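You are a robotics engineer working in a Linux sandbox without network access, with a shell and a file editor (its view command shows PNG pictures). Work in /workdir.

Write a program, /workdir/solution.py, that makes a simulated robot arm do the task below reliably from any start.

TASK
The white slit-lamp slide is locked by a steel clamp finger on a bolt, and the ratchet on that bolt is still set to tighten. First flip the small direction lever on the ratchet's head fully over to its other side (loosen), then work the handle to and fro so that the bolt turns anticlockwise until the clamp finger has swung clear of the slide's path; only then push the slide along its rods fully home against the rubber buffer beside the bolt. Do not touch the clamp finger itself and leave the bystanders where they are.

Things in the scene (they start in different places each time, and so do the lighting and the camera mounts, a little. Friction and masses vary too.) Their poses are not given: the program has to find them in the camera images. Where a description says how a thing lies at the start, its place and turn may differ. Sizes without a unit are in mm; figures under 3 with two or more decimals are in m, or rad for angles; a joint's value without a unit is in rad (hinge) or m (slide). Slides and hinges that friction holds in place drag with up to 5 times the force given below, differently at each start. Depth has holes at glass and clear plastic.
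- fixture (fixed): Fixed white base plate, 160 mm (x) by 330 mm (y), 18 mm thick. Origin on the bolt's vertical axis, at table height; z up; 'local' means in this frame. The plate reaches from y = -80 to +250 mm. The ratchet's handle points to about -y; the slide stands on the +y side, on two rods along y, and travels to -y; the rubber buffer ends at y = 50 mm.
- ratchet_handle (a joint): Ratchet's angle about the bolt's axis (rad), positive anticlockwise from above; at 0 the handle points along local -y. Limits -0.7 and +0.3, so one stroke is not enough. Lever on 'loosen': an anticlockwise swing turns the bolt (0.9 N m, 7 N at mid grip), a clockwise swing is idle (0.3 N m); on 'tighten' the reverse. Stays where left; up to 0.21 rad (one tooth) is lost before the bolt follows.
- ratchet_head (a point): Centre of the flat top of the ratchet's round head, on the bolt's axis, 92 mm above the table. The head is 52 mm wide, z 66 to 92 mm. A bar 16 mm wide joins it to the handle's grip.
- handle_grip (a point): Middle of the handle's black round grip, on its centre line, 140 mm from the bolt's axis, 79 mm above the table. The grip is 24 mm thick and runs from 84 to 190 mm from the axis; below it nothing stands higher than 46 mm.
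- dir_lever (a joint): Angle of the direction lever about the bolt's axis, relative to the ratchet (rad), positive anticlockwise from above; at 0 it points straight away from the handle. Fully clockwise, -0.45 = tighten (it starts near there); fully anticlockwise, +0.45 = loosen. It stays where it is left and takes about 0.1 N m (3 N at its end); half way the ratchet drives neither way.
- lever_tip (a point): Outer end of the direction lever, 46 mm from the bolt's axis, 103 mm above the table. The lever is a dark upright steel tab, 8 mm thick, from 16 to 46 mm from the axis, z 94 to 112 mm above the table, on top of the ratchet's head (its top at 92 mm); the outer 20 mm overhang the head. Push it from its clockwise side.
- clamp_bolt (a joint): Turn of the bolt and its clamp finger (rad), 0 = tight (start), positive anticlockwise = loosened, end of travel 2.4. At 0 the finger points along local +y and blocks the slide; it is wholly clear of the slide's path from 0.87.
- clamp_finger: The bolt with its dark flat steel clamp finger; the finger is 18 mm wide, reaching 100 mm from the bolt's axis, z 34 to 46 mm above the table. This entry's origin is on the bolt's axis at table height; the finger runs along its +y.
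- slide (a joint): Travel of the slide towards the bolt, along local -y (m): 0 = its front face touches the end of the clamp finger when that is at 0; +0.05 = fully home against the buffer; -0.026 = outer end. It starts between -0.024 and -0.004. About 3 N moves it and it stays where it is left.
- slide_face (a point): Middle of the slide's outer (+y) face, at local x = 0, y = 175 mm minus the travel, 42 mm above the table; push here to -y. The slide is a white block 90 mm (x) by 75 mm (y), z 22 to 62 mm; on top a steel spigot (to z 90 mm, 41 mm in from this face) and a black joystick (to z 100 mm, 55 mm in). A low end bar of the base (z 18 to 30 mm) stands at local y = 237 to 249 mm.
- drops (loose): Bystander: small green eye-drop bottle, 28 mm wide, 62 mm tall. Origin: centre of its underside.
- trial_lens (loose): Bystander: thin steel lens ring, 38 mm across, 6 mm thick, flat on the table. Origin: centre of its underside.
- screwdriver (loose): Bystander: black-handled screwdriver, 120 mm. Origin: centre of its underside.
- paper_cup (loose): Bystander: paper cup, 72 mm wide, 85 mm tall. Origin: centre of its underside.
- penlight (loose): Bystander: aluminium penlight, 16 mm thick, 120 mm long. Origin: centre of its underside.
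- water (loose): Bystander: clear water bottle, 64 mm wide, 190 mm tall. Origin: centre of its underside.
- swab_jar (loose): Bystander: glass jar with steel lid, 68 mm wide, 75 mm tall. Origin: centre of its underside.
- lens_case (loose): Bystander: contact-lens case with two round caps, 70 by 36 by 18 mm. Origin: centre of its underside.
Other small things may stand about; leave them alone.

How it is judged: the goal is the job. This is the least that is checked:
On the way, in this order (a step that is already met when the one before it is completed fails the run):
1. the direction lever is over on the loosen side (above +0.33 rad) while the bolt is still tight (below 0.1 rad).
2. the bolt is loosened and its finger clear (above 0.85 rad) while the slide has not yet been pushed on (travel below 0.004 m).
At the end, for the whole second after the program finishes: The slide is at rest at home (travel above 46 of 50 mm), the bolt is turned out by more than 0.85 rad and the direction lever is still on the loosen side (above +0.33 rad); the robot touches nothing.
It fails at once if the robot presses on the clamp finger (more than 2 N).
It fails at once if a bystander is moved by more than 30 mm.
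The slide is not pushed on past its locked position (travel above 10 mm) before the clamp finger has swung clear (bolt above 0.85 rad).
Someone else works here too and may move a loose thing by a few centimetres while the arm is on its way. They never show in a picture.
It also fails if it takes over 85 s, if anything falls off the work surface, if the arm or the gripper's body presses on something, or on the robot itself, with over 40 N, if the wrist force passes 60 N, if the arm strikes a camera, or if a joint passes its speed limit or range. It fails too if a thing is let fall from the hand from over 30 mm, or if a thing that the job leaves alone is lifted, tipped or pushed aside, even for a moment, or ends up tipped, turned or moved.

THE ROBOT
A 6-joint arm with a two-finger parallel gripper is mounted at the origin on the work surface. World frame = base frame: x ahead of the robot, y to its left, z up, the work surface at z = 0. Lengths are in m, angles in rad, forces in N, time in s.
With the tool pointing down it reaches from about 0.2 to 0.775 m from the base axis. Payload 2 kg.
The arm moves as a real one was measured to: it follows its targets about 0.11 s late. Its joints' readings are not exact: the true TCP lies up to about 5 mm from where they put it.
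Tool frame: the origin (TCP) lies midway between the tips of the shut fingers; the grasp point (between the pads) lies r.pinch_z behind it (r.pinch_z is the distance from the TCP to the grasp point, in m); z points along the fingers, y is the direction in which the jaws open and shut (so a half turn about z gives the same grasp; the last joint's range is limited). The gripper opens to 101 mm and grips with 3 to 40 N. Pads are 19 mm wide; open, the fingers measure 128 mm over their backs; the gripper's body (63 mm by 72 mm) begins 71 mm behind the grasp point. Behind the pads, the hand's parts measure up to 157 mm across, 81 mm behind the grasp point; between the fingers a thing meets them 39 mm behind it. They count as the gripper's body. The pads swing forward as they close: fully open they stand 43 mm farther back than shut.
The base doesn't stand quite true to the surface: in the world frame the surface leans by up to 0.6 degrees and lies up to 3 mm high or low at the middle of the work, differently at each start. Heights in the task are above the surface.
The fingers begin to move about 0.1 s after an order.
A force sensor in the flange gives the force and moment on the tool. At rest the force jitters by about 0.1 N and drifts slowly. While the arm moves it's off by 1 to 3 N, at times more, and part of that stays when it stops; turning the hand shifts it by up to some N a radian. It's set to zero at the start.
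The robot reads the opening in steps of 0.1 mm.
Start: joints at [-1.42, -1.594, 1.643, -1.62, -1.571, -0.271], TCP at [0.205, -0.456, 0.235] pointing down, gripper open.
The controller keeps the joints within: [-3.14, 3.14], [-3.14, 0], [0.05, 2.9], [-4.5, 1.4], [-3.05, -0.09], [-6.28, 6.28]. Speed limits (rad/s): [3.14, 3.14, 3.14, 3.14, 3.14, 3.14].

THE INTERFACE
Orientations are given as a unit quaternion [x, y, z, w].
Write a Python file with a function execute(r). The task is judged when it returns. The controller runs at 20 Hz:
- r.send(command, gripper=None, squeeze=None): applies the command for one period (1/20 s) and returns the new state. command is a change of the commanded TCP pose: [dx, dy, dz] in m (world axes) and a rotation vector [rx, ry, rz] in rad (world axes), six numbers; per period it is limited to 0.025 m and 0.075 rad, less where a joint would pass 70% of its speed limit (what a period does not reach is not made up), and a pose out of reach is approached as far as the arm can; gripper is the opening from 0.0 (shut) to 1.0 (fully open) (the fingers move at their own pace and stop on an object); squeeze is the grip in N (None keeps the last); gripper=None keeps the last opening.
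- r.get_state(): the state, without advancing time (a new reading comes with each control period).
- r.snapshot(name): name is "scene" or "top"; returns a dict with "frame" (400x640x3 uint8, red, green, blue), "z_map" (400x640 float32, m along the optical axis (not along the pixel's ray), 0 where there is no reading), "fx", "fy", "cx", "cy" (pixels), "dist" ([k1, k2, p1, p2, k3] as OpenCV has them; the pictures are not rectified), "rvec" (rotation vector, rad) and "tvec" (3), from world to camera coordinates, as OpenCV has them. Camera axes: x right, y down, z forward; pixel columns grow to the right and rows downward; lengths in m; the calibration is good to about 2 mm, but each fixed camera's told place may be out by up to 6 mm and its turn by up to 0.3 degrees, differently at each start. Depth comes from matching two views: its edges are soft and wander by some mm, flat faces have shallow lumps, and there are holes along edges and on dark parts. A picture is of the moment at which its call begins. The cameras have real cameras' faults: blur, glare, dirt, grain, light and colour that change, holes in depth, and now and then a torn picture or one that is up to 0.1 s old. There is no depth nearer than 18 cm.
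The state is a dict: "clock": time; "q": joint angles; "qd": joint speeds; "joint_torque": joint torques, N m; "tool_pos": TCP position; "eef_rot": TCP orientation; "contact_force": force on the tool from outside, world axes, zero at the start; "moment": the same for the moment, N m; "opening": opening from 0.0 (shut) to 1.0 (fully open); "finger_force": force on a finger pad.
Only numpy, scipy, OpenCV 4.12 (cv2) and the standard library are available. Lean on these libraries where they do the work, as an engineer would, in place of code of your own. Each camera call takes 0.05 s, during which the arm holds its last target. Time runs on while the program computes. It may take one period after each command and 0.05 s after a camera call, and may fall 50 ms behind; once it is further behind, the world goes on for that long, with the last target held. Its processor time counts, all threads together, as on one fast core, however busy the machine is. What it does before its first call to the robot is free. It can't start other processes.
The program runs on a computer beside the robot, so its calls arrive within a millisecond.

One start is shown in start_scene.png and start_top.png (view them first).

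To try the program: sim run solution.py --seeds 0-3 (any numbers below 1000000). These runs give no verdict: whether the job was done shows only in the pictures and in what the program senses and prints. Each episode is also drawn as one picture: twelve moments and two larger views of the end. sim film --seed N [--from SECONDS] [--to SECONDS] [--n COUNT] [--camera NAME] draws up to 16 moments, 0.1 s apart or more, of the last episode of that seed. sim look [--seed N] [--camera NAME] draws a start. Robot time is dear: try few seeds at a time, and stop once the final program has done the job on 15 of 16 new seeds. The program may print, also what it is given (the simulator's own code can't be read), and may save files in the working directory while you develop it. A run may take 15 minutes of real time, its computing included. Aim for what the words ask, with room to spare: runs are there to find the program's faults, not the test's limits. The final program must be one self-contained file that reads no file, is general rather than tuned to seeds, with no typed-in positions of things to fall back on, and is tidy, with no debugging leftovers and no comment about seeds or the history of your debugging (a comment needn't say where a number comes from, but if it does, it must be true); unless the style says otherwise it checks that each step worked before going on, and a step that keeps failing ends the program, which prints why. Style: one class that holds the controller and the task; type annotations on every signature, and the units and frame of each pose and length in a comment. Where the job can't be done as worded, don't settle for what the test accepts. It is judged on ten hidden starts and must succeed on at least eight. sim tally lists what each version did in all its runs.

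View /workdir/start_scene.png

View /workdir/start_top.png

```bash
cd /workdir; ls -la; sim --help; sim run --help; sim film --help; sim look --help; nproc; python3 -c "import matplotlib; print(matplotlib.__version__)"; python3 -V
```

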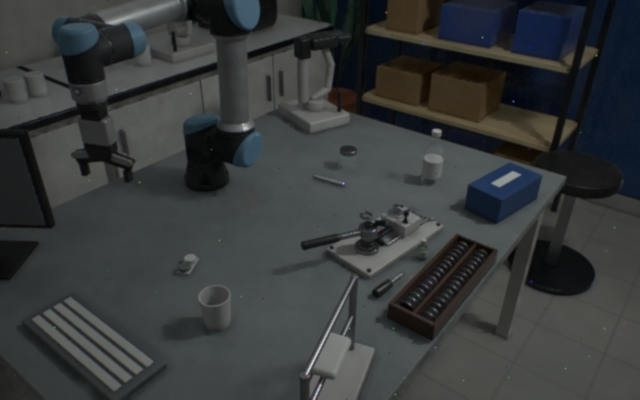

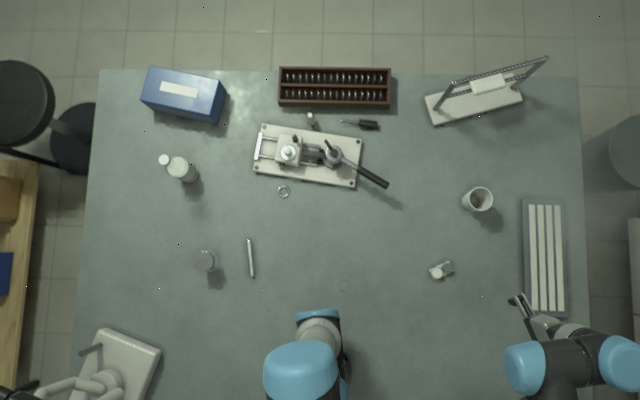

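```text
total 572
drwxr-xr-x  3 agent agent   4096 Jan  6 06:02 .
drwxr-xr-x 23 root  root    4096 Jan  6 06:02 ..
drwxr-xr-x  2 agent agent   4096 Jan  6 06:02 pics
-rw-r--r--  1 agent agent 267219 Jan  1  1970 start_scene.png
-rw-r--r--  1 agent agent 301806 Jan  1  1970 start_top.png
usage: sim [-h] {run,look,film,tally} ...

positional arguments:
  {run,look,film,tally}

options:
  -h, --help            show this help message and exit
usage: sim run [-h] [--seeds SEEDS] [--film] program

positional arguments:
  program

options:
  -h, --help     show this help message and exit
  --seeds SEEDS
  --film
usage: sim film [-h] [--seed SEED] [--from START] [--to STOP] [--n N]
                [--camera CAMERA]

options:
  -h, --help       show this help message and exit
  --seed SEED
  --from START
  --to STOP
  --n N
  --camera CAMERA
usage: sim look [-h] [--seed SEED] [--camera CAMERA]

options:
  -h, --help       show this help message and exit
  --seed SEED
  --camera CAMERA
4
Python 3.13.15
Traceback (most recent call last):
  File "<string>", line 1, in <module>
    import matplotlib; print(matplotlib.__version__)
    ^^^^^^^^^^^^^^^^^
ModuleNotFoundError: No module named 'matplotlib'
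```

```bash
cd /workdir; mkdir -p data; cat > grab.py <<'E'
import numpy as np, pickle, time, os
def execute(r):
    out={'state':r.get_state(),'pinch':r.pinch_z,'top':[],'scene':[]}
    for i in range(5):
        for n in('top','scene'): out[n].append(r.snapshot(n))
    k=0
    while os.path.exists(f'data/g{k}.pkl'): k+=1
    pickle.dump(out,open(f'data/g{k}.pkl','wb'))
    print(k,out['state'],r.pinch_z,[a for a in dir(r) if a[0]!='_'])
    for n in('top','scene'): print({a:b for a,b in out[n][0].items() if a not in('frame','z_map')})
E
time sim run grab.py --seeds 0-5; ls data pics; python3 -c "import scipy,cv2;print(scipy.__version__,cv2.__version__)"
```

```text
seed 0: ran (1.85 s, 0.05 s of it while the program computed)
  peaks (forces smoothed over 0.04 s; joint_speed as a share of its limit): {'wrist_N': 0.01, 'joint_speed': 0.0}
  printed:
    3 {'clock': 0.0, 'q': array([-1.420308, -1.593912,  1.643424, -1.6203  , -1.5708  , -0.271332]), 'qd': array([ 1.25587819e-03, -1.23470544e-03, -3.28221297e-03, -5.39040530e-04,
           -2.78917781e-03,  3.21750875e-05]), 'joint_torque': array([-5.57209221e-02, -2.09681087e+01, -2.25345046e+01, -2.47545410e+00,
           -1.16094729e-02,  2.07648536e-02]), 'tool_pos': array([ 0.20470028, -0.45616022,  0.23498785]), 'eef_rot': array([ 8.39470636e-01, -5.43405053e-01, -4.13554742e-06, -1.89848224e-06]), 'contact_force': array([0., 0., 0.]), 'moment': array([-5.11991559e-05, -7.20388480e-04,  4.35770483e-04]), 'finger_force': 0.0, 'opening': 1.0} 0.015 ['Unreachable', 'get_state', 'pinch_z', 'send', 'snapshot']
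    {'fx': 386.4222222222222, 'fy': 386.5611111111111, 'cx': 321.1, 'cy': 199.57777777777778, 'dist': array([ 8.700e-03, -5.664e-02, -3.500e-04,  8.000e-05,  3.764e-02]), 'rvec': array([ 2.15712213, -2.17342613,  0.11177723]), 'tvec': array([0.00449571, 0.50934556, 1.17697654])}
    {'fx': 535.51, 'fy': 535.51, 'cx': 319.5, 'cy': 199.5, 'dist': array([0., 0., 0., 0., 0.]), 'rvec': array([ 2.0650403 ,  0.68353897, -0.36236632]), 'tvec': array([-0.40484048, -0.08181455,  1.81752028])}
seed 1: ran (1.8 s)
  peaks (forces smoothed over 0.04 s; joint_speed as a share of its limit): {'wrist_N': 0.02, 'joint_speed': 0.0}
  printed:
    2 {'clock': 0.0, 'q': array([-1.420296, -1.593888,  1.6434  , -1.620312, -1.5708  , -0.271296]), 'qd': array([-0.00091304,  0.00060642, -0.00265829, -0.00025154,  0.0029206 ,
            0.00282348]), 'joint_torque': array([  0.22322597, -21.23889489, -22.49595934,  -2.45921106,
             0.06090921,   0.04848807]), 'tool_pos': array([ 0.20470788, -0.4561718 ,  0.23498929]), 'eef_rot': array([ 8.39464115e-01, -5.43415127e-01, -1.56778855e-07,  2.59261225e-06]), 'contact_force': array([0., 0., 0.]), 'moment': array([0.00834971, 0.00556615, 0.00314626]), 'finger_force': 0.0, 'opening': 1.0} 0.015 ['Unreachable', 'get_state', 'pinch_z', 'send', 'snapshot']
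    {'fx': 386.4222222222222, 'fy': 386.5611111111111, 'cx': 321.1, 'cy': 199.57777777777778, 'dist': array([ 8.700e-03, -5.664e-02, -3.500e-04,  8.000e-05,  3.764e-02]), 'rvec': array([ 2.14349455, -2.18727263,  0.1152701 ]), 'tvec': array([0.02583968, 0.50518399, 1.19633296])}
    {'fx': 535.51, 'fy': 535.51, 'cx': 319.5, 'cy': 199.5, 'dist': array([0., 0., 0., 0., 0.]), 'rvec': array([ 2.04356088,  0.66623253, -0.36911941]), 'tvec': array([-0.41126261, -0.07666583,  1.81149502])}
seed 2: ran (1.8 s)
  peaks (forces smoothed over 0.04 s; joint_speed as a share of its limit): {'wrist_N': 0.02, 'joint_speed': 0.0}
  printed:
    1 {'clock': 0.0, 'q': array([-1.420284, -1.593888,  1.643412, -1.6203  , -1.570812, -0.271284]), 'qd': array([-0.00099944, -0.0011873 ,  0.00196233,  0.00076991,  0.00186797,
           -0.00242608]), 'joint_torque': array([-1.18563213e-01, -2.10368796e+01, -2.25390564e+01, -2.47823314e+00,
           -1.05983743e-02, -3.74566193e-02]), 'tool_pos': array([ 0.20470816, -0.4561618 ,  0.23498219]), 'eef_rot': array([ 8.39464115e-01, -5.43415126e-01, -1.26054313e-05, -2.41041283e-06]), 'contact_force': array([0., 0., 0.]), 'moment': array([-0.00012818,  0.00121303,  0.00091474]), 'finger_force': 0.0, 'opening': 1.0} 0.015 ['Unreachable', 'get_state', 'pinch_z', 'send', 'snapshot']
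    {'fx': 386.4222222222222, 'fy': 386.5611111111111, 'cx': 321.1, 'cy': 199.57777777777778, 'dist': array([ 8.700e-03, -5.664e-02, -3.500e-04,  8.000e-05,  3.764e-02]), 'rvec': array([ 2.18882001, -2.15491569,  0.14309613]), 'tvec': array([-0.006678  ,  0.51152035,  1.19753147])}
    {'fx': 535.51, 'fy': 535.51, 'cx': 319.5, 'cy': 199.5, 'dist': array([0., 0., 0., 0., 0.]), 'rvec': array([ 2.07138315,  0.67138434, -0.3827515 ]), 'tvec': array([-0.40590701, -0.09202912,  1.81731851])}
seed 3: ran (1.8 s)
  peaks (forces smoothed over 0.04 s; joint_speed as a share of its limit): {'wrist_N': 0.02, 'joint_speed': 0.0}
  printed:
    0 {'clock': 0.0, 'q': array([-1.420296, -1.5939  ,  1.6434  , -1.6203  , -1.570776, -0.271296]), 'qd': array([-1.69690633e-03,  1.56495226e-03, -7.28120415e-06,  1.78191755e-03,
           -7.70082651e-04, -1.83560624e-03]), 'joint_torque': array([-2.36927781e-01, -2.13333259e+01, -2.25364296e+01, -2.41100396e+00,
            1.04574275e-03, -7.40122994e-03]), 'tool_pos': array([ 0.20471506, -0.45616579,  0.23499387]), 'eef_rot': array([ 8.39464115e-01, -5.43415127e-01,  8.82521161e-06, -5.36501600e-06]), 'contact_force': array([0., 0., 0.]), 'moment': array([-0.00657326,  0.00102955,  0.00501097]), 'finger_force': 0.0, 'opening': 1.0} 0.015 ['Unreachable', 'get_state', 'pinch_z', 'send', 'snapshot']
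    {'fx': 386.4222222222222, 'fy': 386.5611111111111, 'cx': 321.1, 'cy': 199.57777777777778, 'dist': array([ 8.700e-03, -5.664e-02, -3.500e-04,  8.000e-05,  3.764e-02]), 'rvec': array([ 2.19387733, -2.14407133,  0.08585451]), 'tvec': array([0.01602639, 0.48795528, 1.20603276])}
    {'fx': 535.51, 'fy': 535.51, 'cx': 319.5, 'cy': 199.5, 'dist': array([0., 0., 0., 0., 0.]), 'rvec': array([ 2.07204937,  0.69111554, -0.36226626]), 'tvec': array([-0.4013277 , -0.11111146,  1.82306541])}
seed 4: ran (1.8 s)
  peaks (forces smoothed over 0.04 s; joint_speed as a share of its limit): {'wrist_N': 0.02, 'joint_speed': 0.0}
  printed:
    4 {'clock': 0.0, 'q': array([-1.420296, -1.593888,  1.643412, -1.620288, -1.570788, -0.271296]), 'qd': array([-0.00043575,  0.00058371, -0.00087966, -0.00125117, -0.00154783,
            0.00093041]), 'joint_torque': array([  0.18273913, -21.39041461, -22.53367275,  -2.44547531,
            -0.04188776,  -0.02837258]), 'tool_pos': array([ 0.20471   , -0.4561591 ,  0.23498099]), 'eef_rot': array([ 8.39464115e-01, -5.43415127e-01, -7.60222599e-06, -1.48591876e-05]), 'contact_force': array([0., 0., 0.]), 'moment': array([ 0.00116605, -0.00218089,  0.01020551]), 'finger_force': 0.0, 'opening': 1.0} 0.015 ['Unreachable', 'get_state', 'pinch_z', 'send', 'snapshot']
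    {'fx': 386.4222222222222, 'fy': 386.5611111111111, 'cx': 321.1, 'cy': 199.57777777777778, 'dist': array([ 8.700e-03, -5.664e-02, -3.500e-04,  8.000e-05,  3.764e-02]), 'rvec': array([ 2.16895028, -2.14483159,  0.10744478]), 'tvec': array([0.01537802, 0.51089516, 1.19988157])}
    {'fx': 535.51, 'fy': 535.51, 'cx': 319.5, 'cy': 199.5, 'dist': array([0., 0., 0., 0., 0.]), 'rvec': array([ 2.05503243,  0.68074912, -0.39517062]), 'tvec': array([-0.39730902, -0.0570628 ,  1.81735526])}
seed 5: ran (1.92 s, 0.12 s of it while the program computed)
  peaks (forces smoothed over 0.04 s; joint_speed as a share of its limit): {'wrist_N': 0.02, 'joint_speed': 0.0}
  printed:
    5 {'clock': 0.0, 'q': array([-1.420296, -1.593912,  1.6434  , -1.620324, -1.570788, -0.27132 ]), 'qd': array([ 8.67335001e-04,  3.46581865e-03, -1.74422788e-03, -2.72702740e-03,
            1.00221348e-03, -4.16568242e-05]), 'joint_torque': array([ -0.11778816, -21.09146575, -22.60778529,  -2.43686496,
            -0.06823791,   0.02424181]), 'tool_pos': array([ 0.20471218, -0.45617345,  0.23500205]), 'eef_rot': array([ 8.39470636e-01, -5.43405053e-01,  1.62705137e-05,  1.20869791e-05]), 'contact_force': array([0., 0., 0.]), 'moment': array([-0.00982169, -0.0034544 , -0.00083793]), 'finger_force': 0.0, 'opening': 1.0} 0.015 ['Unreachable', 'get_state', 'pinch_z', 'send', 'snapshot']
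    {'fx': 386.4222222222222, 'fy': 386.5611111111111, 'cx': 321.1, 'cy': 199.57777777777778, 'dist': array([ 8.700e-03, -5.664e-02, -3.500e-04,  8.000e-05,  3.764e-02]), 'rvec': array([ 2.1565412 , -2.19072009,  0.12084413]), 'tvec': array([0.01136072, 0.49702942, 1.18892362])}
    {'fx': 535.51, 'fy': 535.51, 'cx': 319.5, 'cy': 199.5, 'dist': array([0., 0., 0., 0., 0.]), 'rvec': array([ 2.04698515,  0.69047049, -0.34907824]), 'tvec': array([-0.4133597 , -0.09086766,  1.81733102])}
6 run
data:
g0.pkl
g1.pkl
g2.pkl
g3.pkl
g4.pkl
g5.pkl

pics:
1.16.1 4.12.0

real	0m36.129s
user	0m0.047s
sys	0m0.012s
```

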